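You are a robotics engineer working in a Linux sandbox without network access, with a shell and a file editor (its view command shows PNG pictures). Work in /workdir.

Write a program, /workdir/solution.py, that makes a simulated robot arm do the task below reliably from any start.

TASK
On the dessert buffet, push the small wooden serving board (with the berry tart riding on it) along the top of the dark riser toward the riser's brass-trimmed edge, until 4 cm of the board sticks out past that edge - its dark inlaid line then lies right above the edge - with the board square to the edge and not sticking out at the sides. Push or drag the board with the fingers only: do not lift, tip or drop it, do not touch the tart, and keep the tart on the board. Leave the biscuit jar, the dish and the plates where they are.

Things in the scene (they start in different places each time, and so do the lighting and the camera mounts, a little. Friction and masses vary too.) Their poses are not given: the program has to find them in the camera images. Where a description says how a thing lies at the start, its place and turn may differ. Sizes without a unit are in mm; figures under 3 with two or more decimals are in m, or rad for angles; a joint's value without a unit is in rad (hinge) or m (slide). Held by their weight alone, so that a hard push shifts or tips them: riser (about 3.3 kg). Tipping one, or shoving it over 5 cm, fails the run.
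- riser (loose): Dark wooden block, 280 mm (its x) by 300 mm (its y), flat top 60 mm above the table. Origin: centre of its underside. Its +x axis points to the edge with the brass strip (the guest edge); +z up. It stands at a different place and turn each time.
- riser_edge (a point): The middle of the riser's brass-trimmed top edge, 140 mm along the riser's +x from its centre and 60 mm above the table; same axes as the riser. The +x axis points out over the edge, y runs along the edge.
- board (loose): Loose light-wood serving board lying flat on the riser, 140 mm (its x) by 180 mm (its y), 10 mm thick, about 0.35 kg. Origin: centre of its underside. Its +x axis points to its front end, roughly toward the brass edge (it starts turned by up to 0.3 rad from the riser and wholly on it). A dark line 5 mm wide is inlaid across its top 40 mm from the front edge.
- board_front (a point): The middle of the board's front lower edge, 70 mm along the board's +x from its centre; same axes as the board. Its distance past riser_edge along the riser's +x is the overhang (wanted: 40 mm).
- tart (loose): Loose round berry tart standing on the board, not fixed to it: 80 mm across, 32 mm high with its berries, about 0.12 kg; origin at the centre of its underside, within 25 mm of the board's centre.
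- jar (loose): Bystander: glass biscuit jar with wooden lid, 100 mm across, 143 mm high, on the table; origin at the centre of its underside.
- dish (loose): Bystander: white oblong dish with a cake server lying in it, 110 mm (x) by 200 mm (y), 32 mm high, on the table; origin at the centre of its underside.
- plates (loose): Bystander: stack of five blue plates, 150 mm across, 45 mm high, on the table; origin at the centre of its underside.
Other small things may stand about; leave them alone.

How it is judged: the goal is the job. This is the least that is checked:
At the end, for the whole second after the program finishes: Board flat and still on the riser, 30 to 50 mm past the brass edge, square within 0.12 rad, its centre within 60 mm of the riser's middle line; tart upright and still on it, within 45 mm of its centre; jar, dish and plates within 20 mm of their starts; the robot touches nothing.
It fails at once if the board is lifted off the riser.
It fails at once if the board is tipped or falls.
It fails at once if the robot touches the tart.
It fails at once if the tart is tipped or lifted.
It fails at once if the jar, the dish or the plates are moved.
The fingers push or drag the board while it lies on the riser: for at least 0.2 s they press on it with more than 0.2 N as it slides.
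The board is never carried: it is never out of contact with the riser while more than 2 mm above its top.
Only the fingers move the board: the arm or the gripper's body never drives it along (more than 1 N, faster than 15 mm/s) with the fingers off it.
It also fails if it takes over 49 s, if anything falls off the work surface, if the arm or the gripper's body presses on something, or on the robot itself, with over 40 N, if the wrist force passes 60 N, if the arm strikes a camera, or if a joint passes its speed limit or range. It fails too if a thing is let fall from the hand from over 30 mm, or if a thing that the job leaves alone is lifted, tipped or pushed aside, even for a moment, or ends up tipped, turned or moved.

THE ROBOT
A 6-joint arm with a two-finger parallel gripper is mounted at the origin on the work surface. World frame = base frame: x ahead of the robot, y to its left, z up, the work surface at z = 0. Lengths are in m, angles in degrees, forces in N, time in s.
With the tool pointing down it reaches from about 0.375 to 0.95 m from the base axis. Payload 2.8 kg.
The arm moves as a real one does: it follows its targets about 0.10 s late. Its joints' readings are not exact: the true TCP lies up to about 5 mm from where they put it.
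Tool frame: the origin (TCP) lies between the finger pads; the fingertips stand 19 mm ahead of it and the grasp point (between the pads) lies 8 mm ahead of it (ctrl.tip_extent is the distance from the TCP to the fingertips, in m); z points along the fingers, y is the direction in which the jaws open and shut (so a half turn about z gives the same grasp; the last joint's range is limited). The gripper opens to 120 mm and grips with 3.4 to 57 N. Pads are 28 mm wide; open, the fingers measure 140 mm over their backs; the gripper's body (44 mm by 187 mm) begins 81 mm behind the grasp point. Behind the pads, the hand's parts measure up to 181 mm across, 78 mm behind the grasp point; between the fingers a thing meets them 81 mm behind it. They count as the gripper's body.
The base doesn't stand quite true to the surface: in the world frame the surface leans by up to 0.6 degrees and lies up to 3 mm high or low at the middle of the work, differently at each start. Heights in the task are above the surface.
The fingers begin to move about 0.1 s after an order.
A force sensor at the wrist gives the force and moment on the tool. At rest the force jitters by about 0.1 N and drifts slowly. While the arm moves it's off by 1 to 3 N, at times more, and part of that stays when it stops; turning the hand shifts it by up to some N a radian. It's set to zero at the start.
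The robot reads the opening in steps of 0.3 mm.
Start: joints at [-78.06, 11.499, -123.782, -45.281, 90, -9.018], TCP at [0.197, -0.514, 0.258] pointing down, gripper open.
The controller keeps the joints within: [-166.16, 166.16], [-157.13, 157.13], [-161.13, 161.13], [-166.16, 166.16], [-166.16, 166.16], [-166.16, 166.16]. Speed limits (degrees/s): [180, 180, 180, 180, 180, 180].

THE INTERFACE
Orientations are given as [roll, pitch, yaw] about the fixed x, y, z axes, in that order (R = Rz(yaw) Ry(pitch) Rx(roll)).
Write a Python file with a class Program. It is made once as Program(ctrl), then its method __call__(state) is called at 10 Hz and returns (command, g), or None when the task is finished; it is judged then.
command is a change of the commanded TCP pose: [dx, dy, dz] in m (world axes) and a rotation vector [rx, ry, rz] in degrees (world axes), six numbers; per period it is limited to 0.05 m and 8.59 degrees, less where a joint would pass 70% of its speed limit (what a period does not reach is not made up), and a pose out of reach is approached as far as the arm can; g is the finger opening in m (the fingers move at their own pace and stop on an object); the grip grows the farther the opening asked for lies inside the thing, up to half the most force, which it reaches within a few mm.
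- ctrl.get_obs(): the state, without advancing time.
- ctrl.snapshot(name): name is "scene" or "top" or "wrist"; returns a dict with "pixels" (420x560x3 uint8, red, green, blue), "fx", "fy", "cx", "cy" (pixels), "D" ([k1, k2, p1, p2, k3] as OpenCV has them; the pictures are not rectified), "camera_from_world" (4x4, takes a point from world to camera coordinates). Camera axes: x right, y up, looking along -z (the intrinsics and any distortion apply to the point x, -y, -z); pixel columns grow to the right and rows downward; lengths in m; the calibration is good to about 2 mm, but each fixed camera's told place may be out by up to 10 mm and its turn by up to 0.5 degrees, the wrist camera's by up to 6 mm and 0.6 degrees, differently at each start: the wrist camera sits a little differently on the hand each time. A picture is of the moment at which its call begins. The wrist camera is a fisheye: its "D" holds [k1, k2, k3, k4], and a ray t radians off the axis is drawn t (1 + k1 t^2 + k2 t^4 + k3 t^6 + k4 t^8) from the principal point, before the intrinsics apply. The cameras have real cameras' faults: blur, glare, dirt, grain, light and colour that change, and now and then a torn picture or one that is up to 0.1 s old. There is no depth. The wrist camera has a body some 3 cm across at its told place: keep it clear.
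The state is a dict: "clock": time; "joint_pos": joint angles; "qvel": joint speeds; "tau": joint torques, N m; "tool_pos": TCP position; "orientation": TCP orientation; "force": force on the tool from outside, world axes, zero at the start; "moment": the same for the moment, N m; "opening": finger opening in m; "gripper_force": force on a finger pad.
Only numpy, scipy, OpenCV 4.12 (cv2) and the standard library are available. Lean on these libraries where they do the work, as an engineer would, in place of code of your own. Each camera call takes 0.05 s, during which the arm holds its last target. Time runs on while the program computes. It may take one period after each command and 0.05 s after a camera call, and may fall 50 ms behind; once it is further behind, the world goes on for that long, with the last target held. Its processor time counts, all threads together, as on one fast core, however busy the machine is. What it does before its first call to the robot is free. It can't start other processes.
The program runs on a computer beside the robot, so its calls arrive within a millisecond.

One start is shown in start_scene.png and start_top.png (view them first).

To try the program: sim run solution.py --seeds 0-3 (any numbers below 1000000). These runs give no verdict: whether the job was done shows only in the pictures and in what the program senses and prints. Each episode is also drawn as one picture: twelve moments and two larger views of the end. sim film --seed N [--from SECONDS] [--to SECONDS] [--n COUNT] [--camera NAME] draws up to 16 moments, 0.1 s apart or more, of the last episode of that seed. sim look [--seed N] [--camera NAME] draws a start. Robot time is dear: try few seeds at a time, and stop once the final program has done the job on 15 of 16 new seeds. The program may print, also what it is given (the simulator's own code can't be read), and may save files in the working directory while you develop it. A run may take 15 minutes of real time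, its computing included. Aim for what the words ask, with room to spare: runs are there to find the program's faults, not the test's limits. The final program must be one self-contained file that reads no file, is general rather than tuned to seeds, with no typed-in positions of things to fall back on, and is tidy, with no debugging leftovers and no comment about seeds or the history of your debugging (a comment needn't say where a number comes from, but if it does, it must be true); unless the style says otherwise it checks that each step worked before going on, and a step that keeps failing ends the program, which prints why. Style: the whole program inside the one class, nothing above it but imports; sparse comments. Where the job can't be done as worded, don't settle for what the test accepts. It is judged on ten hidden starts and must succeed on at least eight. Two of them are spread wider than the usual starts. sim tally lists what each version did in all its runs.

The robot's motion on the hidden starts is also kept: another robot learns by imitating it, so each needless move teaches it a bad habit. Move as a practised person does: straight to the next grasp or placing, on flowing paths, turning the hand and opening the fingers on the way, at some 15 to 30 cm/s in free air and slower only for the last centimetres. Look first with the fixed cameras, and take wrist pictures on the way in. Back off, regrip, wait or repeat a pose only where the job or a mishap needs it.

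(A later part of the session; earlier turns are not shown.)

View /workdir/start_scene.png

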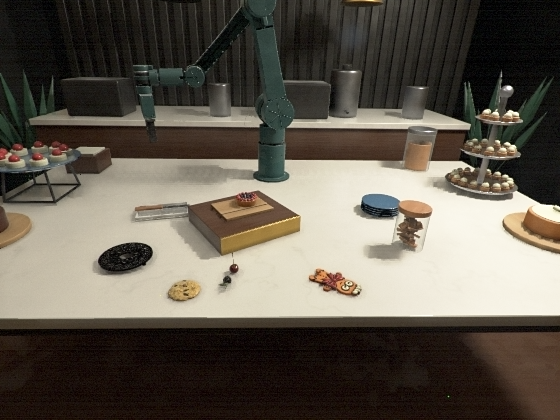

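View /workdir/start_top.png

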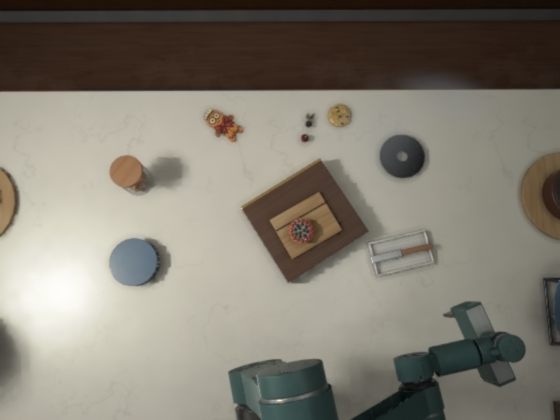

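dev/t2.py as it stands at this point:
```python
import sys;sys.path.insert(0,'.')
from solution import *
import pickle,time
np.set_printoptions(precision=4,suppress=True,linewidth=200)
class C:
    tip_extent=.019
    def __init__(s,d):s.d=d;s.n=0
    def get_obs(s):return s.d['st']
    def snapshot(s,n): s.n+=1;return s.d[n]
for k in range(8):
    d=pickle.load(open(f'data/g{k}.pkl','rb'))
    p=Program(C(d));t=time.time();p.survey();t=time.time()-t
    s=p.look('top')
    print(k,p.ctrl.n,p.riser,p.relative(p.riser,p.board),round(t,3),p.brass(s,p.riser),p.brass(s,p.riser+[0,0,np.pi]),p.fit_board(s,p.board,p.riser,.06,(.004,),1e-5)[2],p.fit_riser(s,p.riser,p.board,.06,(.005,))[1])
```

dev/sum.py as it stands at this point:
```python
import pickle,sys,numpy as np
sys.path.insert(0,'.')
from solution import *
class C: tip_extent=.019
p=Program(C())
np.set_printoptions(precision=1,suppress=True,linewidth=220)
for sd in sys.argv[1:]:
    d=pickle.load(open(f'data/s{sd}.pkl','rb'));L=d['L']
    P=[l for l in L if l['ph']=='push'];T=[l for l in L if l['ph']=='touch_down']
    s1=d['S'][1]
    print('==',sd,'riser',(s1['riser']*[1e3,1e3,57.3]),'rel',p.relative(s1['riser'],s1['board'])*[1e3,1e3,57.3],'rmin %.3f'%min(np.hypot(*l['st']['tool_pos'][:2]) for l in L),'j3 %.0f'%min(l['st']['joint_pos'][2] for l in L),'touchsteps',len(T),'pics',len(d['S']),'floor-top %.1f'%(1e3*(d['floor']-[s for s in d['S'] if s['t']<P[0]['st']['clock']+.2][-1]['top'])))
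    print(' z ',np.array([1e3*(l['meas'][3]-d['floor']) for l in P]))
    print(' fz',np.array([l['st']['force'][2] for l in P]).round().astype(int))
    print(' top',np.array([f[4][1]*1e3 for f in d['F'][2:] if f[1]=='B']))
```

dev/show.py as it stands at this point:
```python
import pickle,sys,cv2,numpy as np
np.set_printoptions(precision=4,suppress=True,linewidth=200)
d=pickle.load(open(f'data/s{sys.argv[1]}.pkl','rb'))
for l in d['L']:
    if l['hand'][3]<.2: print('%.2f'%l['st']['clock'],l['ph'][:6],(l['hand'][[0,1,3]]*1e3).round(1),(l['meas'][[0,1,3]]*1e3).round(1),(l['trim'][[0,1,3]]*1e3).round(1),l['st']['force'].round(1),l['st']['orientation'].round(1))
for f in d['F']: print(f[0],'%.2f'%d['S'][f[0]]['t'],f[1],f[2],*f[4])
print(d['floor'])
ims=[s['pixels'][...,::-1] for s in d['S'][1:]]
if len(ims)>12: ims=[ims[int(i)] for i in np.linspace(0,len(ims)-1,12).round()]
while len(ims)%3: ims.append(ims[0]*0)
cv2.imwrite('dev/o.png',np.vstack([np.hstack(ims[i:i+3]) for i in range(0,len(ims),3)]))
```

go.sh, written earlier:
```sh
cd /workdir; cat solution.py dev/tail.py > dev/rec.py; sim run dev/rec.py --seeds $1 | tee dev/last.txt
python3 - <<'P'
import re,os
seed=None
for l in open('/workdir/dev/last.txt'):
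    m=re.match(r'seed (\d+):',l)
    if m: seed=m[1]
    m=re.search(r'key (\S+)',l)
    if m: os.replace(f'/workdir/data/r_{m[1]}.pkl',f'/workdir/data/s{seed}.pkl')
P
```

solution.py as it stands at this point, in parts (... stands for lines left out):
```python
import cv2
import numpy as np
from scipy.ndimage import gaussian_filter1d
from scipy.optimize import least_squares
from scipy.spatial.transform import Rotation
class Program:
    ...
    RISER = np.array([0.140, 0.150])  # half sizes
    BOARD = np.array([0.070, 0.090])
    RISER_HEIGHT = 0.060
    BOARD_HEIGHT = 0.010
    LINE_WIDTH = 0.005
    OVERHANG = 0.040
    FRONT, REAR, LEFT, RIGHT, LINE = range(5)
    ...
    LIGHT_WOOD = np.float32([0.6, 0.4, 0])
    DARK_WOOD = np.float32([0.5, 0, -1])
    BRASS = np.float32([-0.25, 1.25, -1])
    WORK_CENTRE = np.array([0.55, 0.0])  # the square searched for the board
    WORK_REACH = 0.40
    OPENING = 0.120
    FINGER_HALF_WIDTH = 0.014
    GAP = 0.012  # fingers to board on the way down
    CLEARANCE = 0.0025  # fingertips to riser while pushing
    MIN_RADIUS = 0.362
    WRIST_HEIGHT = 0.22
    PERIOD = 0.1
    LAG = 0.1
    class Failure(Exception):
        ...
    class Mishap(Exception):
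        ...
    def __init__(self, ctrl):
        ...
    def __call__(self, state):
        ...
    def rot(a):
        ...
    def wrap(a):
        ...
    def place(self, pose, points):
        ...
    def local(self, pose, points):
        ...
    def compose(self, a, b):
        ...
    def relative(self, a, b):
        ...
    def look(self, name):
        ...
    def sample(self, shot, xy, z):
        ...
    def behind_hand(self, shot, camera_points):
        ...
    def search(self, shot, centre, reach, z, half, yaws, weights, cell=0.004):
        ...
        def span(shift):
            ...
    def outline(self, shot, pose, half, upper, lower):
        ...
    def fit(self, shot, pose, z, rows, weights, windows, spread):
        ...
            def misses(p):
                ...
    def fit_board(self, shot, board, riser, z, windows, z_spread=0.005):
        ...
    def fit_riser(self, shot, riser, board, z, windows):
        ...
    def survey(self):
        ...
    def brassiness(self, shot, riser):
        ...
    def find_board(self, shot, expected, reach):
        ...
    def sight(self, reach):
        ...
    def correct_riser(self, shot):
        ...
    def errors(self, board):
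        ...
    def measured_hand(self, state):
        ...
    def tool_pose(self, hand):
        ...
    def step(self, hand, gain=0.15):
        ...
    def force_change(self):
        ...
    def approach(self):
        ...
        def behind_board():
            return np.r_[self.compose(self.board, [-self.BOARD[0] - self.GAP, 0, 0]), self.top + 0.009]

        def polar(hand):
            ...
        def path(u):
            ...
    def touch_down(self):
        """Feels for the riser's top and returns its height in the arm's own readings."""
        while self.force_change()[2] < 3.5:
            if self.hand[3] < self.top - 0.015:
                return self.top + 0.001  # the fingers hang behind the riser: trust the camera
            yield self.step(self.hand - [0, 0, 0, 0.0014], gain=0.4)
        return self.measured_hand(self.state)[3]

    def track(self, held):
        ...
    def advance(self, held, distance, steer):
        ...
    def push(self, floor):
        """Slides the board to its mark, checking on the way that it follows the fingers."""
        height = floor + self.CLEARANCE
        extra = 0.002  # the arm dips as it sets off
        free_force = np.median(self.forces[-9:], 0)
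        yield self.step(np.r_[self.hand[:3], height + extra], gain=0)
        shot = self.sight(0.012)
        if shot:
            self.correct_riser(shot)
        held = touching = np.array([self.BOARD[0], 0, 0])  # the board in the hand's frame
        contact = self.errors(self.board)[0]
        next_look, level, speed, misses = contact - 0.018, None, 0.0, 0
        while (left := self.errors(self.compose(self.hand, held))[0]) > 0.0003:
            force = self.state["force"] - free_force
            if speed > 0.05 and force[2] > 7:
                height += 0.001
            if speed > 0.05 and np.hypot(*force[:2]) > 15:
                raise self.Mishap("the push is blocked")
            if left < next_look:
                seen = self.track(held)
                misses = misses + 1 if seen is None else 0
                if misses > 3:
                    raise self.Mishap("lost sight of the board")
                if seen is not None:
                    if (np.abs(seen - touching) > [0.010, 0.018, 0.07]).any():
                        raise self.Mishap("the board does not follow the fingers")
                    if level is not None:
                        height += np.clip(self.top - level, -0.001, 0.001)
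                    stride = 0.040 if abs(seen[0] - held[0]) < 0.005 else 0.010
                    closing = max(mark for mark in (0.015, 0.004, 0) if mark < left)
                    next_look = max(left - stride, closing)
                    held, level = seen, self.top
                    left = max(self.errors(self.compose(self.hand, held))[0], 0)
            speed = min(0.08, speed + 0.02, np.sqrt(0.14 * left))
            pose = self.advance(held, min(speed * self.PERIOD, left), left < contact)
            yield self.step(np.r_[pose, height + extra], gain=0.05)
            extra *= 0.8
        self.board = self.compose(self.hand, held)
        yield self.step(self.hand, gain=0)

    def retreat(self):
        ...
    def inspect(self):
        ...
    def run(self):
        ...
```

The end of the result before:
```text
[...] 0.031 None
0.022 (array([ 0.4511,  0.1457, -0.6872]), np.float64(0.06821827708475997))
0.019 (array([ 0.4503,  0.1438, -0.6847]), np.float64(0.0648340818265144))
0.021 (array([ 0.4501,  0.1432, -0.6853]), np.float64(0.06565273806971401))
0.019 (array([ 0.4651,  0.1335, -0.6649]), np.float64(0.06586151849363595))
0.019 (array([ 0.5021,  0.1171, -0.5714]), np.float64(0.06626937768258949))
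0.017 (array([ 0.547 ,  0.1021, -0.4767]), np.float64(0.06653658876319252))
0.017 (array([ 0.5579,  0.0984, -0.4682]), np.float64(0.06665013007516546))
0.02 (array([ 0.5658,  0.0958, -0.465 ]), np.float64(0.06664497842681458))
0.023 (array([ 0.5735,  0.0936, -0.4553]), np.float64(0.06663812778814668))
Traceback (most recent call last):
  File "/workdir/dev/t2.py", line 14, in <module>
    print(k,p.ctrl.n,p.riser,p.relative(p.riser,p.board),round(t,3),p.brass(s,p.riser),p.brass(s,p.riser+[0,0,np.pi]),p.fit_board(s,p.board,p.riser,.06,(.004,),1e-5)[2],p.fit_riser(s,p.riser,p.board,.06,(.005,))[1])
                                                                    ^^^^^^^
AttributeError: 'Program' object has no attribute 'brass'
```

```bash
cd /workdir; sed -i 's/closing = max(mark for mark in (0.015, 0.004, 0) if mark < left)/closing = max((mark for mark in (0.015, 0.004) if mark < left - 0.003), default=0)/' solution.py; sed -i 's/p.brass(/p.brassiness(/g' dev/t2.py; python3 dev/t2.py | cut -c1-70; sim run solution.py --seeds 100-107
cat > dev/ends.py <<'E'
import glob,sys,cv2,numpy as np,os
ims=[]
for sd in sys.argv[1:]:
    f=max(glob.glob(f'pics/film_*_{sd}.png'),key=os.path.getmtime);im=cv2.imread(f)[675:]
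    im=np.hstack([im[:300,40:520],im[80:380,690:1050]]).copy();cv2.putText(im,sd,(5,290),0,1,(0,0,255),2);ims.append(im)
cv2.imwrite('dev/o.png',np.vstack([np.hstack(ims[i:i+2]) for i in range(0,len(ims),2)]))
E
python3 dev/ends.py $(seq 100 107)
```

View /workdir/dev/o.png

```text
0 2 [0.5758 0.0532 0.1164] [-0.0374 -0.0027 -0.2035] 0.148 11.129761 -
1 2 [ 0.4596 -0.1042 -0.5751] [-0.0167  0.0114 -0.2691] 0.195 13.16748
2 2 [ 0.5407 -0.018   0.6258] [-0.0271 -0.0052 -0.0519] 0.194 11.56018
3 2 [ 0.6129  0.0079 -0.6844] [-0.0092  0.0214  0.1397] 0.222 24.53881
4 2 [ 0.4625  0.097  -0.3067] [-0.038  -0.0049 -0.2726] 0.217 13.04882
5 2 [ 0.5163  0.0101 -0.5924] [-0.0172 -0.0047 -0.196 ] 0.18 17.983887
6 2 [ 0.5754  0.0606 -0.3786] [-0.0294  0.0193  0.1892] 0.21 15.943359
7 2 [ 0.549  -0.0075 -0.1729] [-0.003   0.0073 -0.1025] 0.206 11.85400
seed 100: ran (9.52 s, 0.17 s of it while the program computed)
  peaks (forces smoothed over 0.04 s; joint_speed as a share of its limit): {'wrist_N': 30.18, 'joint_speed': 0.3}
  printed:
    Done: overhang 40.5 mm, off centre -1.0 mm, turn -0.001 rad
seed 101: ran (9.79 s, 0.09 s of it while the program computed)
  peaks (forces smoothed over 0.04 s; joint_speed as a share of its limit): {'wrist_N': 18.16, 'joint_speed': 0.28}
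  printed:
    Done: overhang 40.5 mm, off centre 0.6 mm, turn -0.009 rad
seed 102: ran (8.94 s, 0.09 s of it while the program computed)
  peaks (forces smoothed over 0.04 s; joint_speed as a share of its limit): {'wrist_N': 16.67, 'joint_speed': 0.31}
  printed:
    Done: overhang 39.8 mm, off centre -1.1 mm, turn -0.004 rad
seed 103: ran (8.82 s, 0.07 s of it while the program computed)
  peaks (forces smoothed over 0.04 s; joint_speed as a share of its limit): {'wrist_N': 11.91, 'joint_speed': 0.41}
  printed:
    Done: overhang 41.2 mm, off centre -4.0 mm, turn -0.003 rad
seed 104: ran (9.7 s)
  peaks (forces smoothed over 0.04 s; joint_speed as a share of its limit): {'wrist_N': 11.25, 'joint_speed': 0.26}
  printed:
    Done: overhang 40.3 mm, off centre 0.6 mm, turn 0.001 rad
seed 105: ran (9.98 s, 0.08 s of it while the program computed)
  peaks (forces smoothed over 0.04 s; joint_speed as a share of its limit): {'wrist_N': 23.7, 'joint_speed': 0.29}
  printed:
    Done: overhang 40.8 mm, off centre -1.5 mm, turn -0.001 rad
seed 106: ran (9.65 s, 0.2 s of it while the program computed)
  peaks (forces smoothed over 0.04 s; joint_speed as a share of its limit): {'wrist_N': 13.78, 'joint_speed': 0.24}
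  printed:
    Done: overhang 40.7 mm, off centre -7.8 mm, turn -0.007 rad
seed 107: ran (8.61 s, 0.16 s of it while the program computed)
  peaks (forces smoothed over 0.04 s; joint_speed as a share of its limit): {'wrist_N': 14.85, 'joint_speed': 0.29}
  printed:
    Done: overhang 40.4 mm, off centre -2.1 mm, turn 0.004 rad
seed 100 drawn, picture: /workdir/pics/film_34_100.png
seed 101 drawn, picture: /workdir/pics/film_34_101.png
seed 102 drawn, picture: /workdir/pics/film_34_102.png
seed 103 drawn, picture: /workdir/pics/film_34_103.png
seed 104 drawn, picture: /workdir/pics/film_34_104.png
seed 105 drawn, picture: /workdir/pics/film_34_105.png
seed 106 drawn, picture: /workdir/pics/film_34_106.png
seed 107 drawn, picture: /workdir/pics/film_34_107.png
8 run
```

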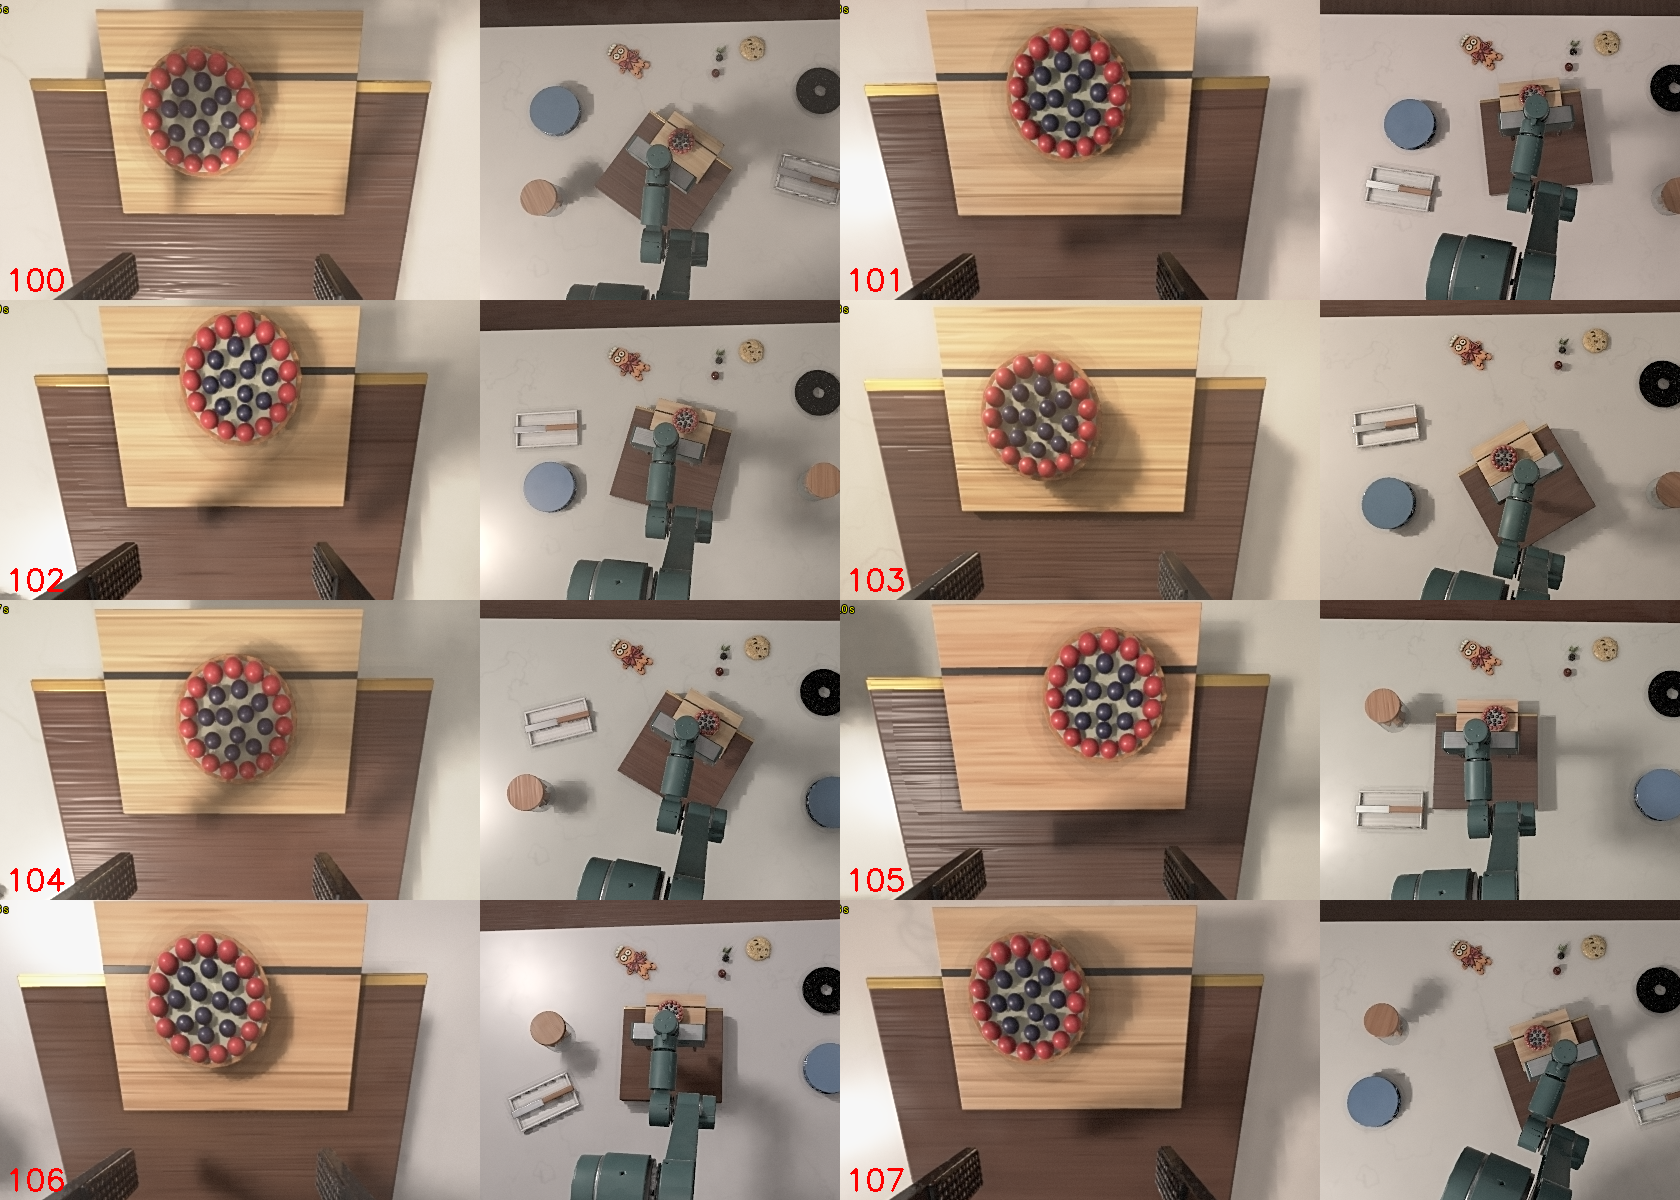

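```bash
cd /workdir; bash dev/go.sh 100,105 | grep -v key; python3 dev/sum.py 100 105; for s in 100 105; do python3 dev/show.py $s | grep -B9 -A4 -m1 push; done
```

```text
seed 100: ran (9.7 s, 0.2 s of it while the program computed)
  peaks (forces smoothed over 0.04 s; joint_speed as a share of its limit): {'wrist_N': 30.06, 'joint_speed': 0.3}
  printed:
    Done: overhang 40.5 mm, off centre -1.0 mm, turn -0.001 rad
seed 105: ran (10.17 s, 0.12 s of it while the program computed)
  peaks (forces smoothed over 0.04 s; joint_speed as a share of its limit): {'wrist_N': 24.19, 'joint_speed': 0.29}
  printed:
    Done: overhang 39.9 mm, off centre -1.6 mm, turn -0.001 rad
seed 100 drawn, picture: /workdir/pics/film_36_100.png
seed 105 drawn, picture: /workdir/pics/film_36_105.png
2 run
== 100 riser [488.2  29.  -36.8] rel [-2.5  5.9 14.2] rmin 0.410 j3 -151 touchsteps 8 pics 9 floor-top 0.3
 z  [0.  0.  3.5 3.2 3.3 3.5 3.4 3.4 3.6 3.4 3.6 4.2 4.9 5.6 4.7 3.4 3.  2.6 2.4 2.2 2.  2.  2.  2. ]
 fz [22 18  1  0  0  1  1  1  3  1  0  0  1  1  4  3  3  3  3  3  2  1  2  1]
 top [61.5 62.7 62.7 62.6 62.4 62.4 62.5]
== 105 riser [544.4 134.1   0.3] rel [-25.1 -14.    1.2] rmin 0.422 j3 -149 touchsteps 9 pics 10 floor-top -0.9
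 z  [0.  0.1 3.6 3.  3.2 3.2 3.1 3.7 4.9 5.1 5.8 4.8 3.8 2.9 2.1 2.1 2.1 2.1 2.  2.1 2.  2.  2.  2.  2.  2. ]
 fz [20 10  1  0  0  1 -2 -2  2 -1  2  2  2  3  1  1  2  1  1  3  1  2  1  1  1  1]
 top [64.9 66.4 66.4 66.1 66.  65.9 65.9 66. ]
3.85 approa [416.   85.9  70.6] [416.7  85.   73.8] [-3.4  4.3 -8.3] [ 0.7 -0.1  0.6] [-179.9   -0.3  -22.9]
3.95 touch_ [416.   85.9  69.2] [415.3  85.1  71.1] [-3.1  4.5 -8.2] [0.5 0.2 0.5] [-179.9   -0.1  -22.9]
4.05 touch_ [416.   85.9  67.8] [414.9  85.3  70. ] [-2.8  4.7 -8. ] [0.8 0.3 0.8] [-179.9   -0.1  -22.9]
4.15 touch_ [416.   85.9  66.4] [414.4  85.5  68.4] [-2.3  4.8 -7.8] [0.5 0.3 1. ] [-180.    -0.1  -22.9]
4.25 touch_ [416.   85.9  65. ] [413.8  85.6  66.8] [-1.6  4.8 -7.4] [0.6 0.1 0.9] [180.    0.  -22.9]
4.35 touch_ [416.   85.9  63.6] [413.2  85.7  65.2] [-0.7  4.9 -7.1] [0.7 0.4 1.1] [179.9   0.1 -22.9]
4.45 touch_ [416.   85.9  62.2] [412.5  85.7  63.6] [ 0.3  4.9 -6.6] [0.3 0.2 0.7] [179.9   0.3 -22.9]
4.55 touch_ [416.   85.9  60.8] [414.2  85.8  62.8] [ 0.6  4.9 -6.5] [ 0.6 -0.1  0.5] [179.9   0.2 -22.9]
4.65 touch_ [416.   85.9  59.4] [416.2  85.8  62.2] [ 0.4  4.9 -6.5] [ 0.6 -0.1  0.3] [180.    0.1 -22.9]
4.75 push [416.   85.9  66.4] [416.6  85.8  61.9] [ 0.4  4.9 -6.5] [-10.4   1.6  22. ] [180.   -0.1 -22.9]
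4.85 push [417.8  85.1  66.4] [417.1  85.8  62. ] [ 0.3  4.9 -6.7] [-8.   1.9 17.6] [180.   -0.2 -23. ]
5.00 push [421.5  83.5  66. ] [417.7  86.   65.4] [ 0.2  4.9 -6.6] [0.5 0.1 0.9] [-180.    -0.1  -22.9]
5.10 push [427.   81.2  65.7] [418.3  86.   65.1] [ 0.2  4.9 -6.5] [-0.  -0.2 -0. ] [179.9   0.1 -22.9]
5.20 push [434.4  78.1  65.4] [422.2  85.4  65.2] [ 0.2  4.8 -6.5] [0.2 0.6 0.4] [180.    0.1 -22.7]
4.08 touch_ [427.6 101.2  73.6] [427.1 100.5  75.8] [-3.8  3.9 -6.9] [-1.1 -0.6  0.3] [180.   -0.3   2.3]
4.17 touch_ [427.6 101.2  72.2] [426.  100.7  73.2] [-3.3  4.  -6.4] [-1.  -0.9  0.5] [180.   -0.2   2.3]
4.28 touch_ [427.6 101.2  70.8] [425.6 100.8  71.6] [-2.7  4.1 -5.8] [-0.7 -0.3  0.5] [180.   -0.1   2.4]
4.38 touch_ [427.6 101.2  69.4] [425.  101.   70.2] [-1.9  4.2 -5.2] [-0.5 -0.5  0.3] [180.    0.    2.4]
4.47 touch_ [427.6 101.2  68. ] [424.4 101.   68.8] [-0.9  4.3 -4.7] [-0.9 -0.8  0.1] [-180.     0.1    2.4]
4.58 touch_ [427.6 101.2  66.6] [423.7 101.   67.4] [ 0.3  4.3 -4.1] [-0.7 -0.3 -0.2] [-180.     0.3    2.4]
4.67 touch_ [427.6 101.2  65.2] [425.6 101.1  66.8] [ 0.6  4.4 -3.8] [-0.5 -0.1  0.3] [180.    0.2   2.4]
4.78 touch_ [427.6 101.2  63.8] [427.7 101.2  66.3] [ 0.4  4.4 -3.8] [-0.6 -0.7  0.5] [180.    0.1   2.4]
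4.88 touch_ [427.6 101.2  62.4] [428.5 101.2  65.3] [ 0.2  4.4 -3.9] [-0.9 -0.5  0.2] [180.    0.    2.4]
4.97 push [427.6 101.2  69.6] [428.9 101.1  65.1] [ 0.2  4.4 -3.9] [-11.3   0.5  20. ] [179.9  -0.2   2.3]
5.08 push [429.6 101.3  69.6] [429.8 101.   65.2] [ 0.   4.4 -4. ] [-3.9 -1.3  9.8] [179.9  -0.3   2.4]
5.22 push [433.6 101.5  69.2] [429.8 101.2  68.7] [-0.1  4.4 -3.9] [ 0.3 -0.6  0.8] [180.   -0.1   2.4]
5.33 push [439.6 101.7  68.9] [429.9 101.2  68. ] [-0.1  4.4 -3.9] [-1.4 -0.8 -0.4] [180.    0.2   2.4]
5.42 push [447.6 102.1  68.6] [434.5 101.5  68.3] [-0.1  4.4 -3.8] [-1.8 -0.7 -0.5] [180.    0.1   2.4]
```

```bash
cd /workdir; sed -i 's/\[0, 0, 0, 0.0014\], gain=0.4/[0, 0, 0, 0.001], gain=0.3/; s/self.top + 0.009\]/self.top + 0.008]/' solution.py; sim run solution.py --seeds 200-207 | grep -v -e drawn -e printed; python3 dev/ends.py $(seq 200 207)
```

View /workdir/dev/o.png

```text
seed 200: ran (9.82 s, 0.23 s of it while the program computed)
  peaks (forces smoothed over 0.04 s; joint_speed as a share of its limit): {'wrist_N': 8.73, 'joint_speed': 0.23}
    Done: overhang 40.8 mm, off centre -0.3 mm, turn -0.000 rad
seed 201: ran (8.95 s)
  peaks (forces smoothed over 0.04 s; joint_speed as a share of its limit): {'wrist_N': 18.99, 'joint_speed': 0.35}
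    Done: overhang 40.2 mm, off centre -2.3 mm, turn -0.009 rad
seed 202: ran (9.59 s, 0.09 s of it while the program computed)
  peaks (forces smoothed over 0.04 s; joint_speed as a share of its limit): {'wrist_N': 13.94, 'joint_speed': 0.33}
    Done: overhang 40.1 mm, off centre -1.9 mm, turn 0.001 rad
seed 203: ran (9.45 s, 0.05 s of it while the program computed)
  peaks (forces smoothed over 0.04 s; joint_speed as a share of its limit): {'wrist_N': 9.7, 'joint_speed': 0.25}
    Done: overhang 40.5 mm, off centre 0.2 mm, turn 0.001 rad
seed 204: ran (9.74 s, 0.14 s of it while the program computed)
  peaks (forces smoothed over 0.04 s; joint_speed as a share of its limit): {'wrist_N': 10.02, 'joint_speed': 0.27}
    Done: overhang 40.0 mm, off centre -1.9 mm, turn -0.001 rad
seed 205: ran (9.35 s, 0.05 s of it while the program computed)
  peaks (forces smoothed over 0.04 s; joint_speed as a share of its limit): {'wrist_N': 11.6, 'joint_speed': 0.38}
    Done: overhang 40.1 mm, off centre -13.2 mm, turn -0.001 rad
seed 206: ran (9.22 s, 0.07 s of it while the program computed)
  peaks (forces smoothed over 0.04 s; joint_speed as a share of its limit): {'wrist_N': 11.69, 'joint_speed': 0.25}
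    Done: overhang 41.3 mm, off centre -1.5 mm, turn 0.000 rad
seed 207: ran (9.33 s, 0.18 s of it while the program computed)
  peaks (forces smoothed over 0.04 s; joint_speed as a share of its limit): {'wrist_N': 16.76, 'joint_speed': 0.53}
    Done: overhang 41.5 mm, off centre -2.7 mm, turn -0.002 rad
8 run
```

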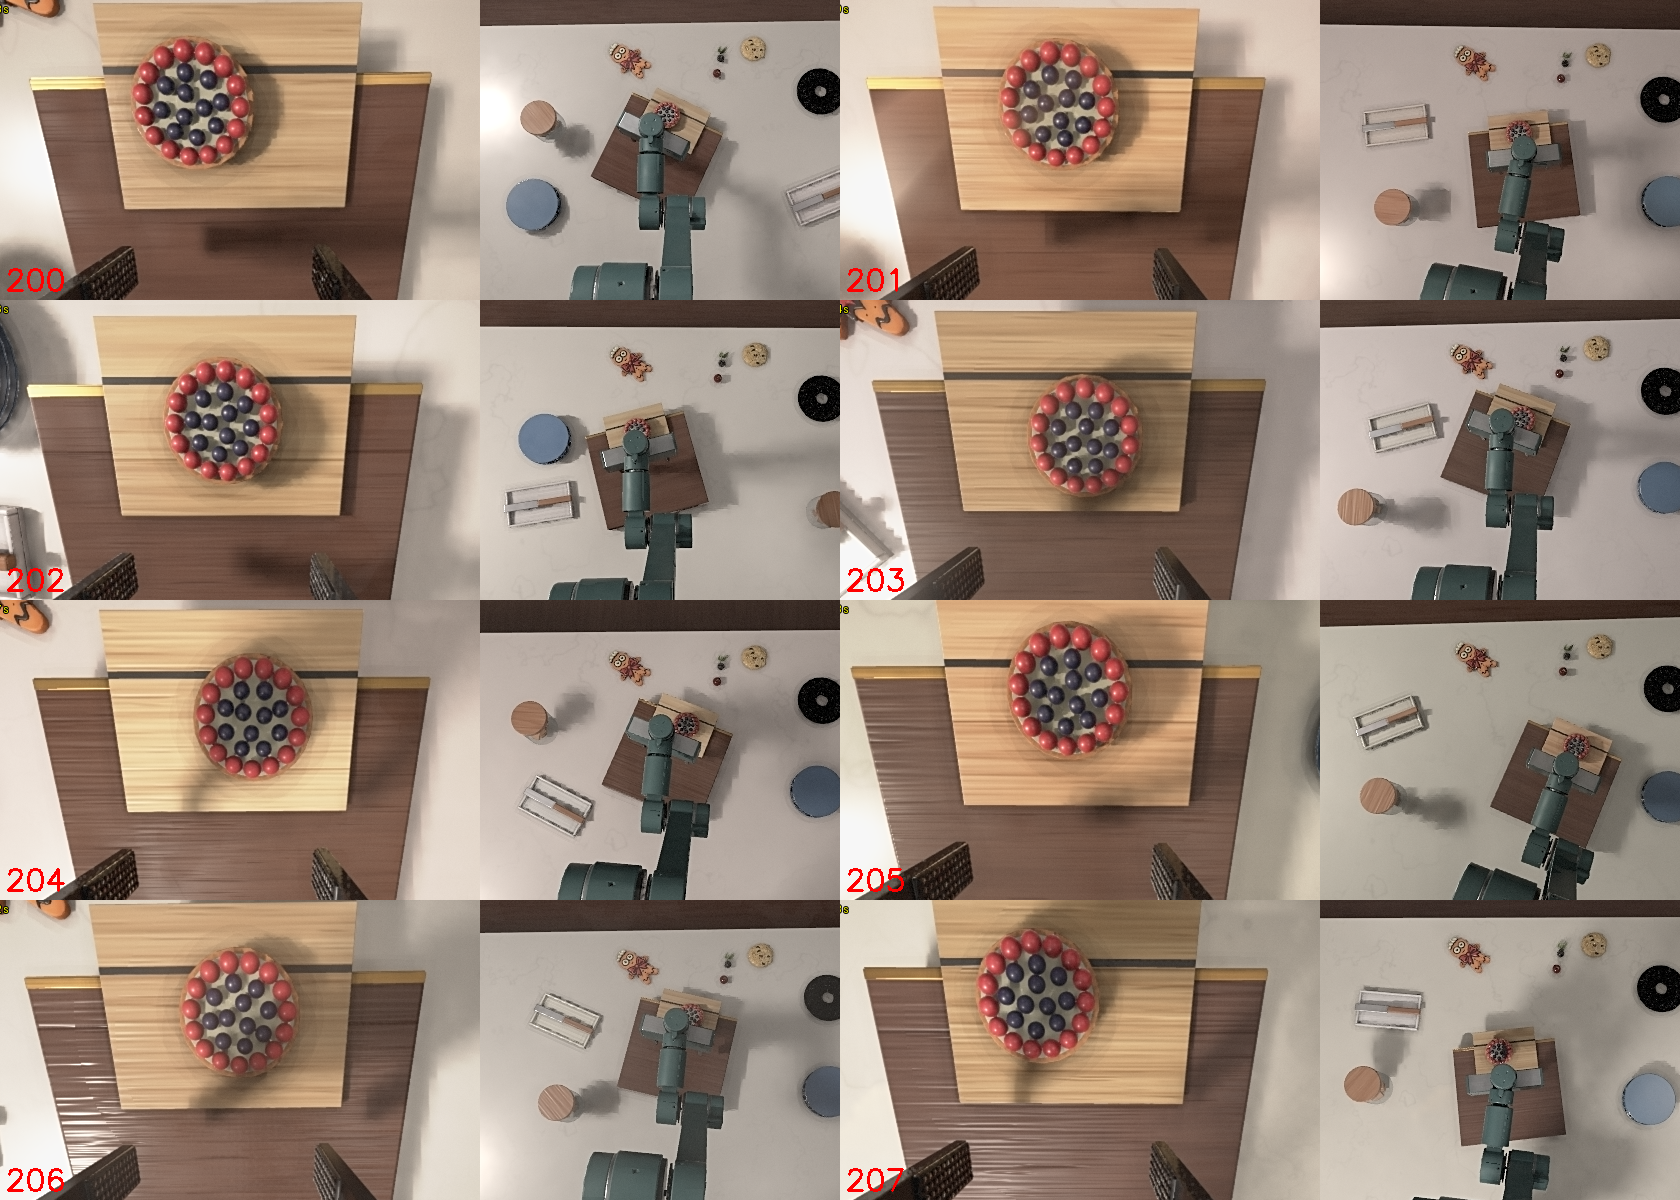

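```bash
cd /workdir; cat > dev/speed.py <<'E'
import sys;sys.path.insert(0,'.')
from solution import *
np.set_printoptions(precision=2,suppress=True)
def ik(p,R):
    def fk(q):
        a=q[1];b=a-q[2];c=b+q[3]-np.pi/2
        r=.4193*np.sin(a)+.369*np.sin(b)+.1999*np.cos(c)-.2211*np.sin(c); z=.3299+.4193*np.cos(a)+.369*np.cos(b)-.2211*np.cos(c)-.1999*np.sin(c)
        return np.array([r*np.cos(q[0])-.0862*np.sin(q[0]),r*np.sin(q[0])+.0862*np.cos(q[0]),z,c])
    zt=R.as_matrix()[:,2]
    return least_squares(lambda q:fk(q)-np.r_[p,-np.arcsin(zt[0]*np.cos(q[0])+zt[1]*np.sin(q[0]))],Q[-1]).x
class C:
    tip_extent=.019
    def get_obs(s): return {'clock':0}
class P(Program):
    def sight(s,r): return True
    def force_change(s): return np.zeros(3)
    def step(s,h,gain=0):
        s.hand=h;Q.append(ik(*s.tool_pose(h)));H.append(h)
for b in ([.47,0,0],[.45,0,0],[.42,0,0],[.39,0,0],[.42,-.15,.5],[.40,-.18,-.6],[.40,.15,.8],[.38,0,.9],[.68,.2,0]):
    p=P(C());p.board=np.array(b,float);p.top=.06;p.hand=np.array([.202,-.527,-1.205,.239]);Q=[np.radians([-78.06, 11.499, -123.782, -45.281])];H=[]
    for _ in p.approach(): pass
    q=np.degrees(Q);H=np.array(H);d=np.linalg.norm(H[:,:2]-H[-1,:2],axis=1)
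    print(b,'r %.3f'%np.hypot(*H[-1,:2]),'speed share',np.abs(np.diff(q,axis=0)).max(0)/18,'j3 %.0f'%q[:,2].min(),'j4 %.0f'%q[:,3].min(),'lowest tip 10cm out %.3f, 1.5cm out %.3f'%(H[d>.1,3].min(),H[d>.015,3].min()))
E
python3 dev/speed.py
```

```text
[0.47, 0, 0] r 0.388 speed share [0.18 0.34 0.13 0.41] j3 -157 j4 -103 lowest tip 10cm out 0.228, 1.5cm out 0.184
[0.45, 0, 0] r 0.368 speed share [0.18 0.34 0.14 0.38] j3 -159 j4 -102 lowest tip 10cm out 0.227, 1.5cm out 0.200
[0.42, 0, 0] r 0.338 speed share [0.18 0.3  0.1  0.35] j3 -158 j4 -84 lowest tip 10cm out 0.231, 1.5cm out 0.197
[0.39, 0, 0] r 0.308 speed share [0.18 0.26 0.1  0.35] j3 -158 j4 -70 lowest tip 10cm out 0.231, 1.5cm out 0.195
[0.42, -0.15, 0.5] r 0.396 speed share [0.15 0.31 0.15 0.39] j3 -155 j4 -100 lowest tip 10cm out 0.234, 1.5cm out 0.194
[0.4, -0.18, -0.6] r 0.358 speed share [0.16 0.33 0.16 0.37] j3 -159 j4 -95 lowest tip 10cm out 0.232, 1.5cm out 0.209
[0.4, 0.15, 0.8] r 0.355 speed share [0.19 0.33 0.1  0.39] j3 -159 j4 -98 lowest tip 10cm out 0.225, 1.5cm out 0.195
[0.38, 0, 0.9] r 0.335 speed share [0.17 0.38 0.12 0.46] j3 -162 j4 -103 lowest tip 10cm out 0.230, 1.5cm out 0.203
[0.68, 0.2, 0] r 0.631 speed share [0.16 0.14 0.03 0.16] j3 -124 j4 -68 lowest tip 10cm out 0.217, 1.5cm out 0.175
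```

```bash
cd /workdir; sim run solution.py --seeds 208-215 | grep -v -e drawn -e printed; python3 dev/ends.py $(seq 208 215); sim film --seed 215 --from 2.2 --to 8.2 --n 16 --camera scene
```

View /workdir/dev/o.png

```text
seed 208: ran (9.52 s, 0.07 s of it while the program computed)
  peaks (forces smoothed over 0.04 s; joint_speed as a share of its limit): {'wrist_N': 23.6, 'joint_speed': 0.29}
    Done: overhang 40.2 mm, off centre 4.2 mm, turn -0.001 rad
seed 209: ran (10.83 s, 0.13 s of it while the program computed)
  peaks (forces smoothed over 0.04 s; joint_speed as a share of its limit): {'wrist_N': 16.84, 'joint_speed': 0.17}
    Done: overhang 40.0 mm, off centre -0.3 mm, turn -0.002 rad
seed 210: ran (9.28 s, 0.08 s of it while the program computed)
  peaks (forces smoothed over 0.04 s; joint_speed as a share of its limit): {'wrist_N': 15.04, 'joint_speed': 0.36}
    Done: overhang 40.4 mm, off centre -1.0 mm, turn -0.007 rad
seed 211: ran (9.48 s, 0.08 s of it while the program computed)
  peaks (forces smoothed over 0.04 s; joint_speed as a share of its limit): {'wrist_N': 17.09, 'joint_speed': 0.25}
    Done: overhang 39.9 mm, off centre 1.6 mm, turn -0.003 rad
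seed 212: ran (9.76 s, 0.06 s of it while the program computed)
  peaks (forces smoothed over 0.04 s; joint_speed as a share of its limit): {'wrist_N': 12.03, 'joint_speed': 0.27}
    Done: overhang 40.1 mm, off centre -2.8 mm, turn -0.000 rad
seed 213: ran (9.88 s, 0.08 s of it while the program computed)
  peaks (forces smoothed over 0.04 s; joint_speed as a share of its limit): {'wrist_N': 8.73, 'joint_speed': 0.33}
    Done: overhang 41.0 mm, off centre -0.5 mm, turn -0.007 rad
seed 214: ran (9.13 s, 0.13 s of it while the program computed)
  peaks (forces smoothed over 0.04 s; joint_speed as a share of its limit): {'wrist_N': 9.67, 'joint_speed': 0.24}
    Done: overhang 40.9 mm, off centre -1.2 mm, turn -0.007 rad
seed 215: ran (8.84 s, 0.09 s of it while the program computed)
  peaks (forces smoothed over 0.04 s; joint_speed as a share of its limit): {'wrist_N': 7.79, 'joint_speed': 0.28}
    Done: overhang 38.4 mm, off centre -2.0 mm, turn 0.008 rad
8 run
picture: /workdir/pics/part_0_215.png
```

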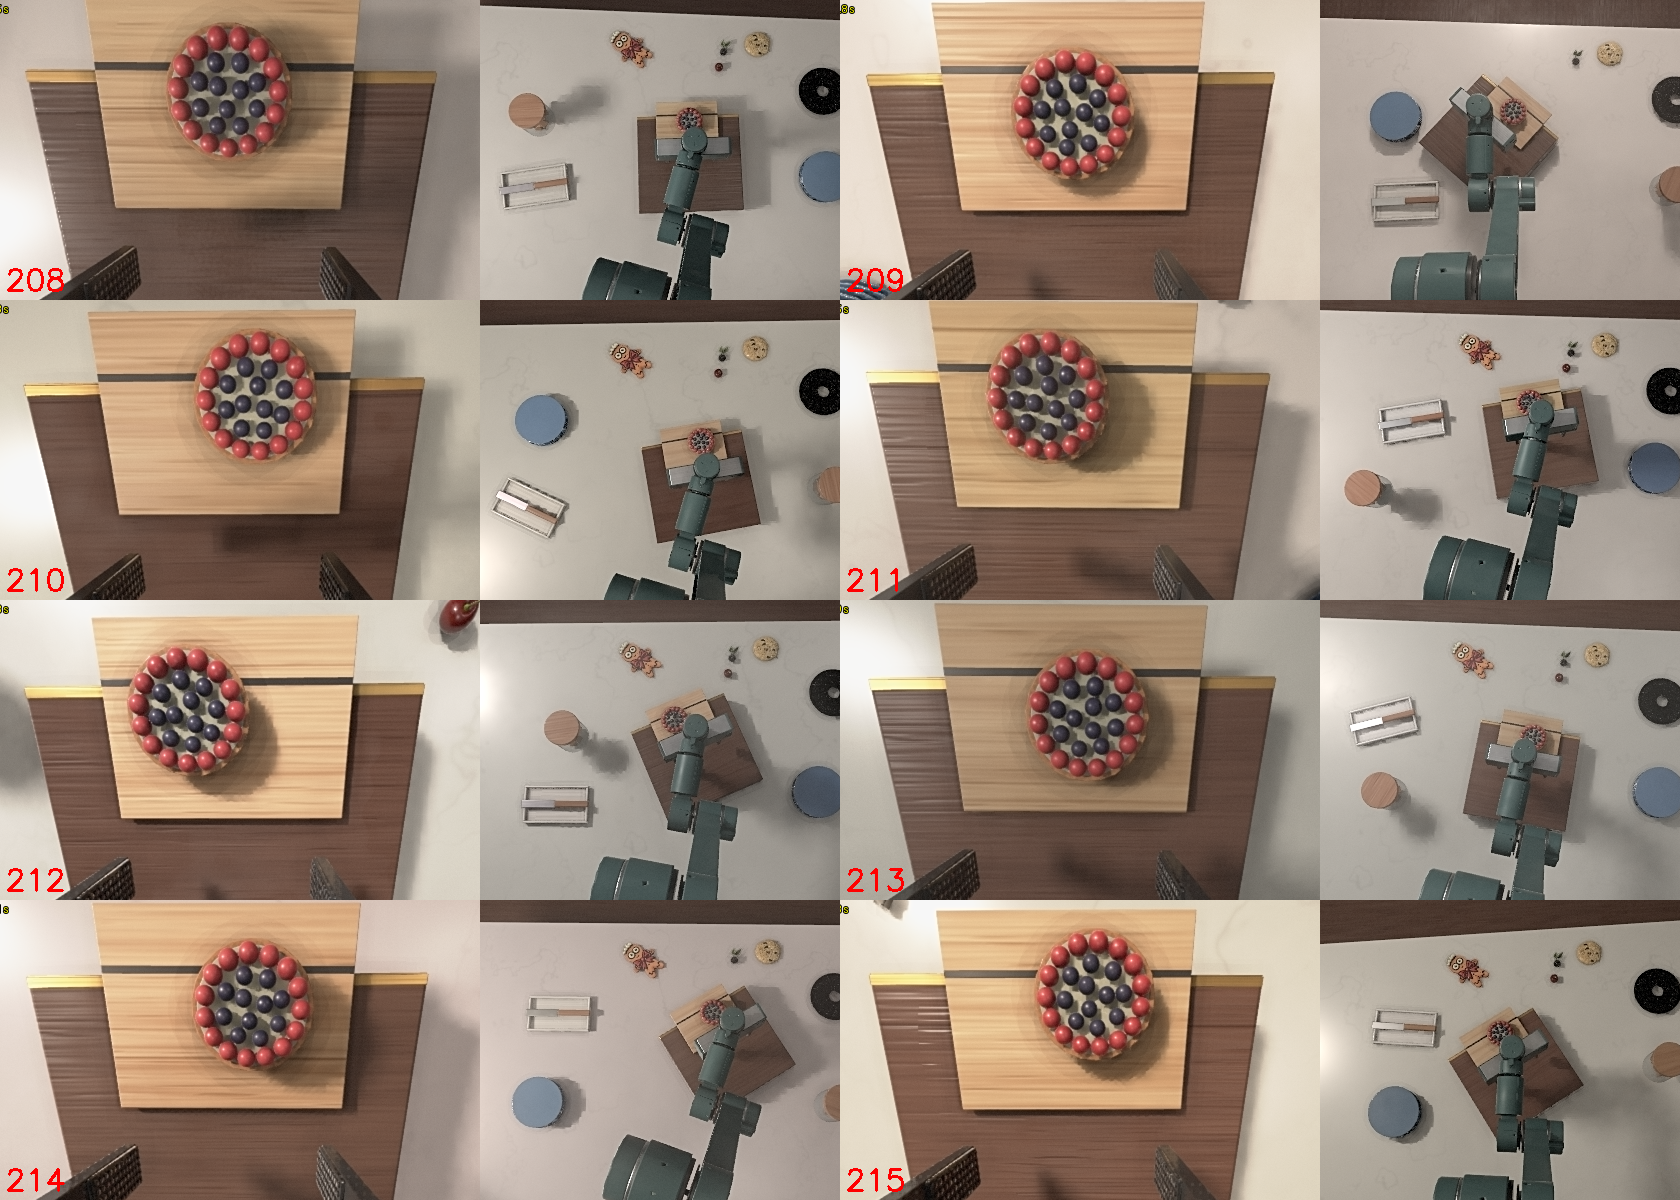

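View /workdir/pics/part_0_215.png

```bash
cd /workdir; sim tally | tail -30; grep -n -E 'open\(|pickle|seed' solution.py; rm -rf __pycache__; wc -l solution.py
```

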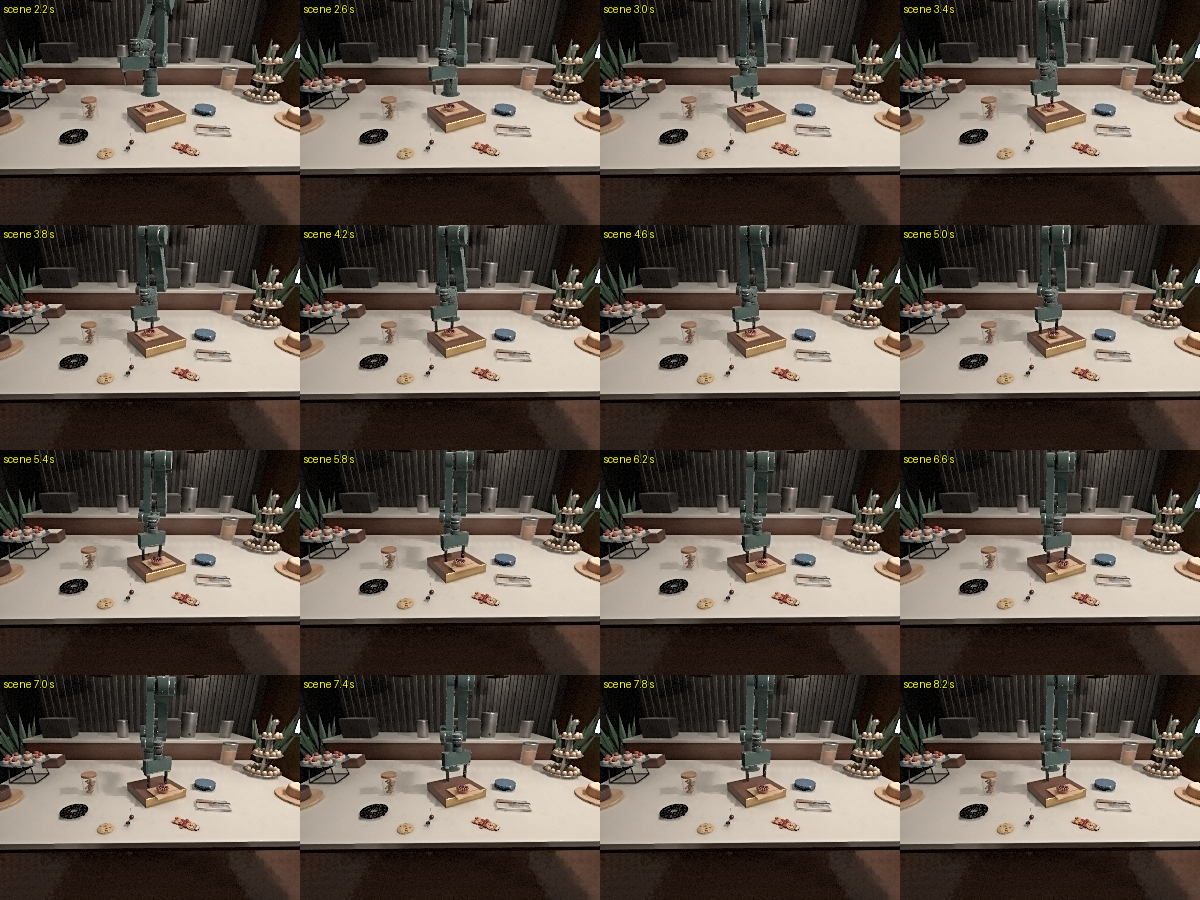

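```text
version 1, dev/grab.py: 8 runs, on seeds 0-7; peak wrist force 1 N, highest fall 0 mm, largest shift of a thing to be left alone 0 mm
version 2, dev/reach.py: 1 runs, on seeds 3; peak wrist force 3 N, highest fall 0 mm, largest shift of a thing to be left alone 0 mm
version 3, dev/rec.py: 1 runs, on seeds 0; peak wrist force 16 N, highest fall 0 mm, largest shift of a thing to be left alone 0 mm
version 4, dev/rec.py: 3 runs, on seeds 1-3; peak wrist force 40 N, highest fall 0 mm, largest shift of a thing to be left alone 0 mm
version 5, dev/rec.py: 4 runs, on seeds 1-4; peak wrist force 19 N, highest fall 0 mm, largest shift of a thing to be left alone 0 mm
version 6, dev/rec.py: 6 runs, on seeds 10-15; peak wrist force 17 N, highest fall 0 mm, largest shift of a thing to be left alone 0 mm
version 7, dev/rec.py: 1 runs, on seeds 14; peak wrist force 13 N, highest fall 0 mm, largest shift of a thing to be left alone 0 mm
version 8, dev/rec.py: 1 runs, on seeds 15; peak wrist force 4 N, highest fall 0 mm, largest shift of a thing to be left alone 0 mm
version 9, dev/rec.py: 1 runs, on seeds 13; peak wrist force 21 N, highest fall 0 mm, largest shift of a thing to be left alone 0 mm
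version 10, solution.py: 8 runs, on seeds 100-107; peak wrist force 30 N, highest fall 0 mm, largest shift of a thing to be left alone 0 mm
version 11, dev/rec.py: 2 runs, on seeds 100,105; peak wrist force 30 N, highest fall 0 mm, largest shift of a thing to be left alone 0 mm
version 12, solution.py as it stands: 16 runs, on seeds 200-215; peak wrist force 24 N, highest fall 0 mm, largest shift of a thing to be left alone 0 mm
453 solution.py
```

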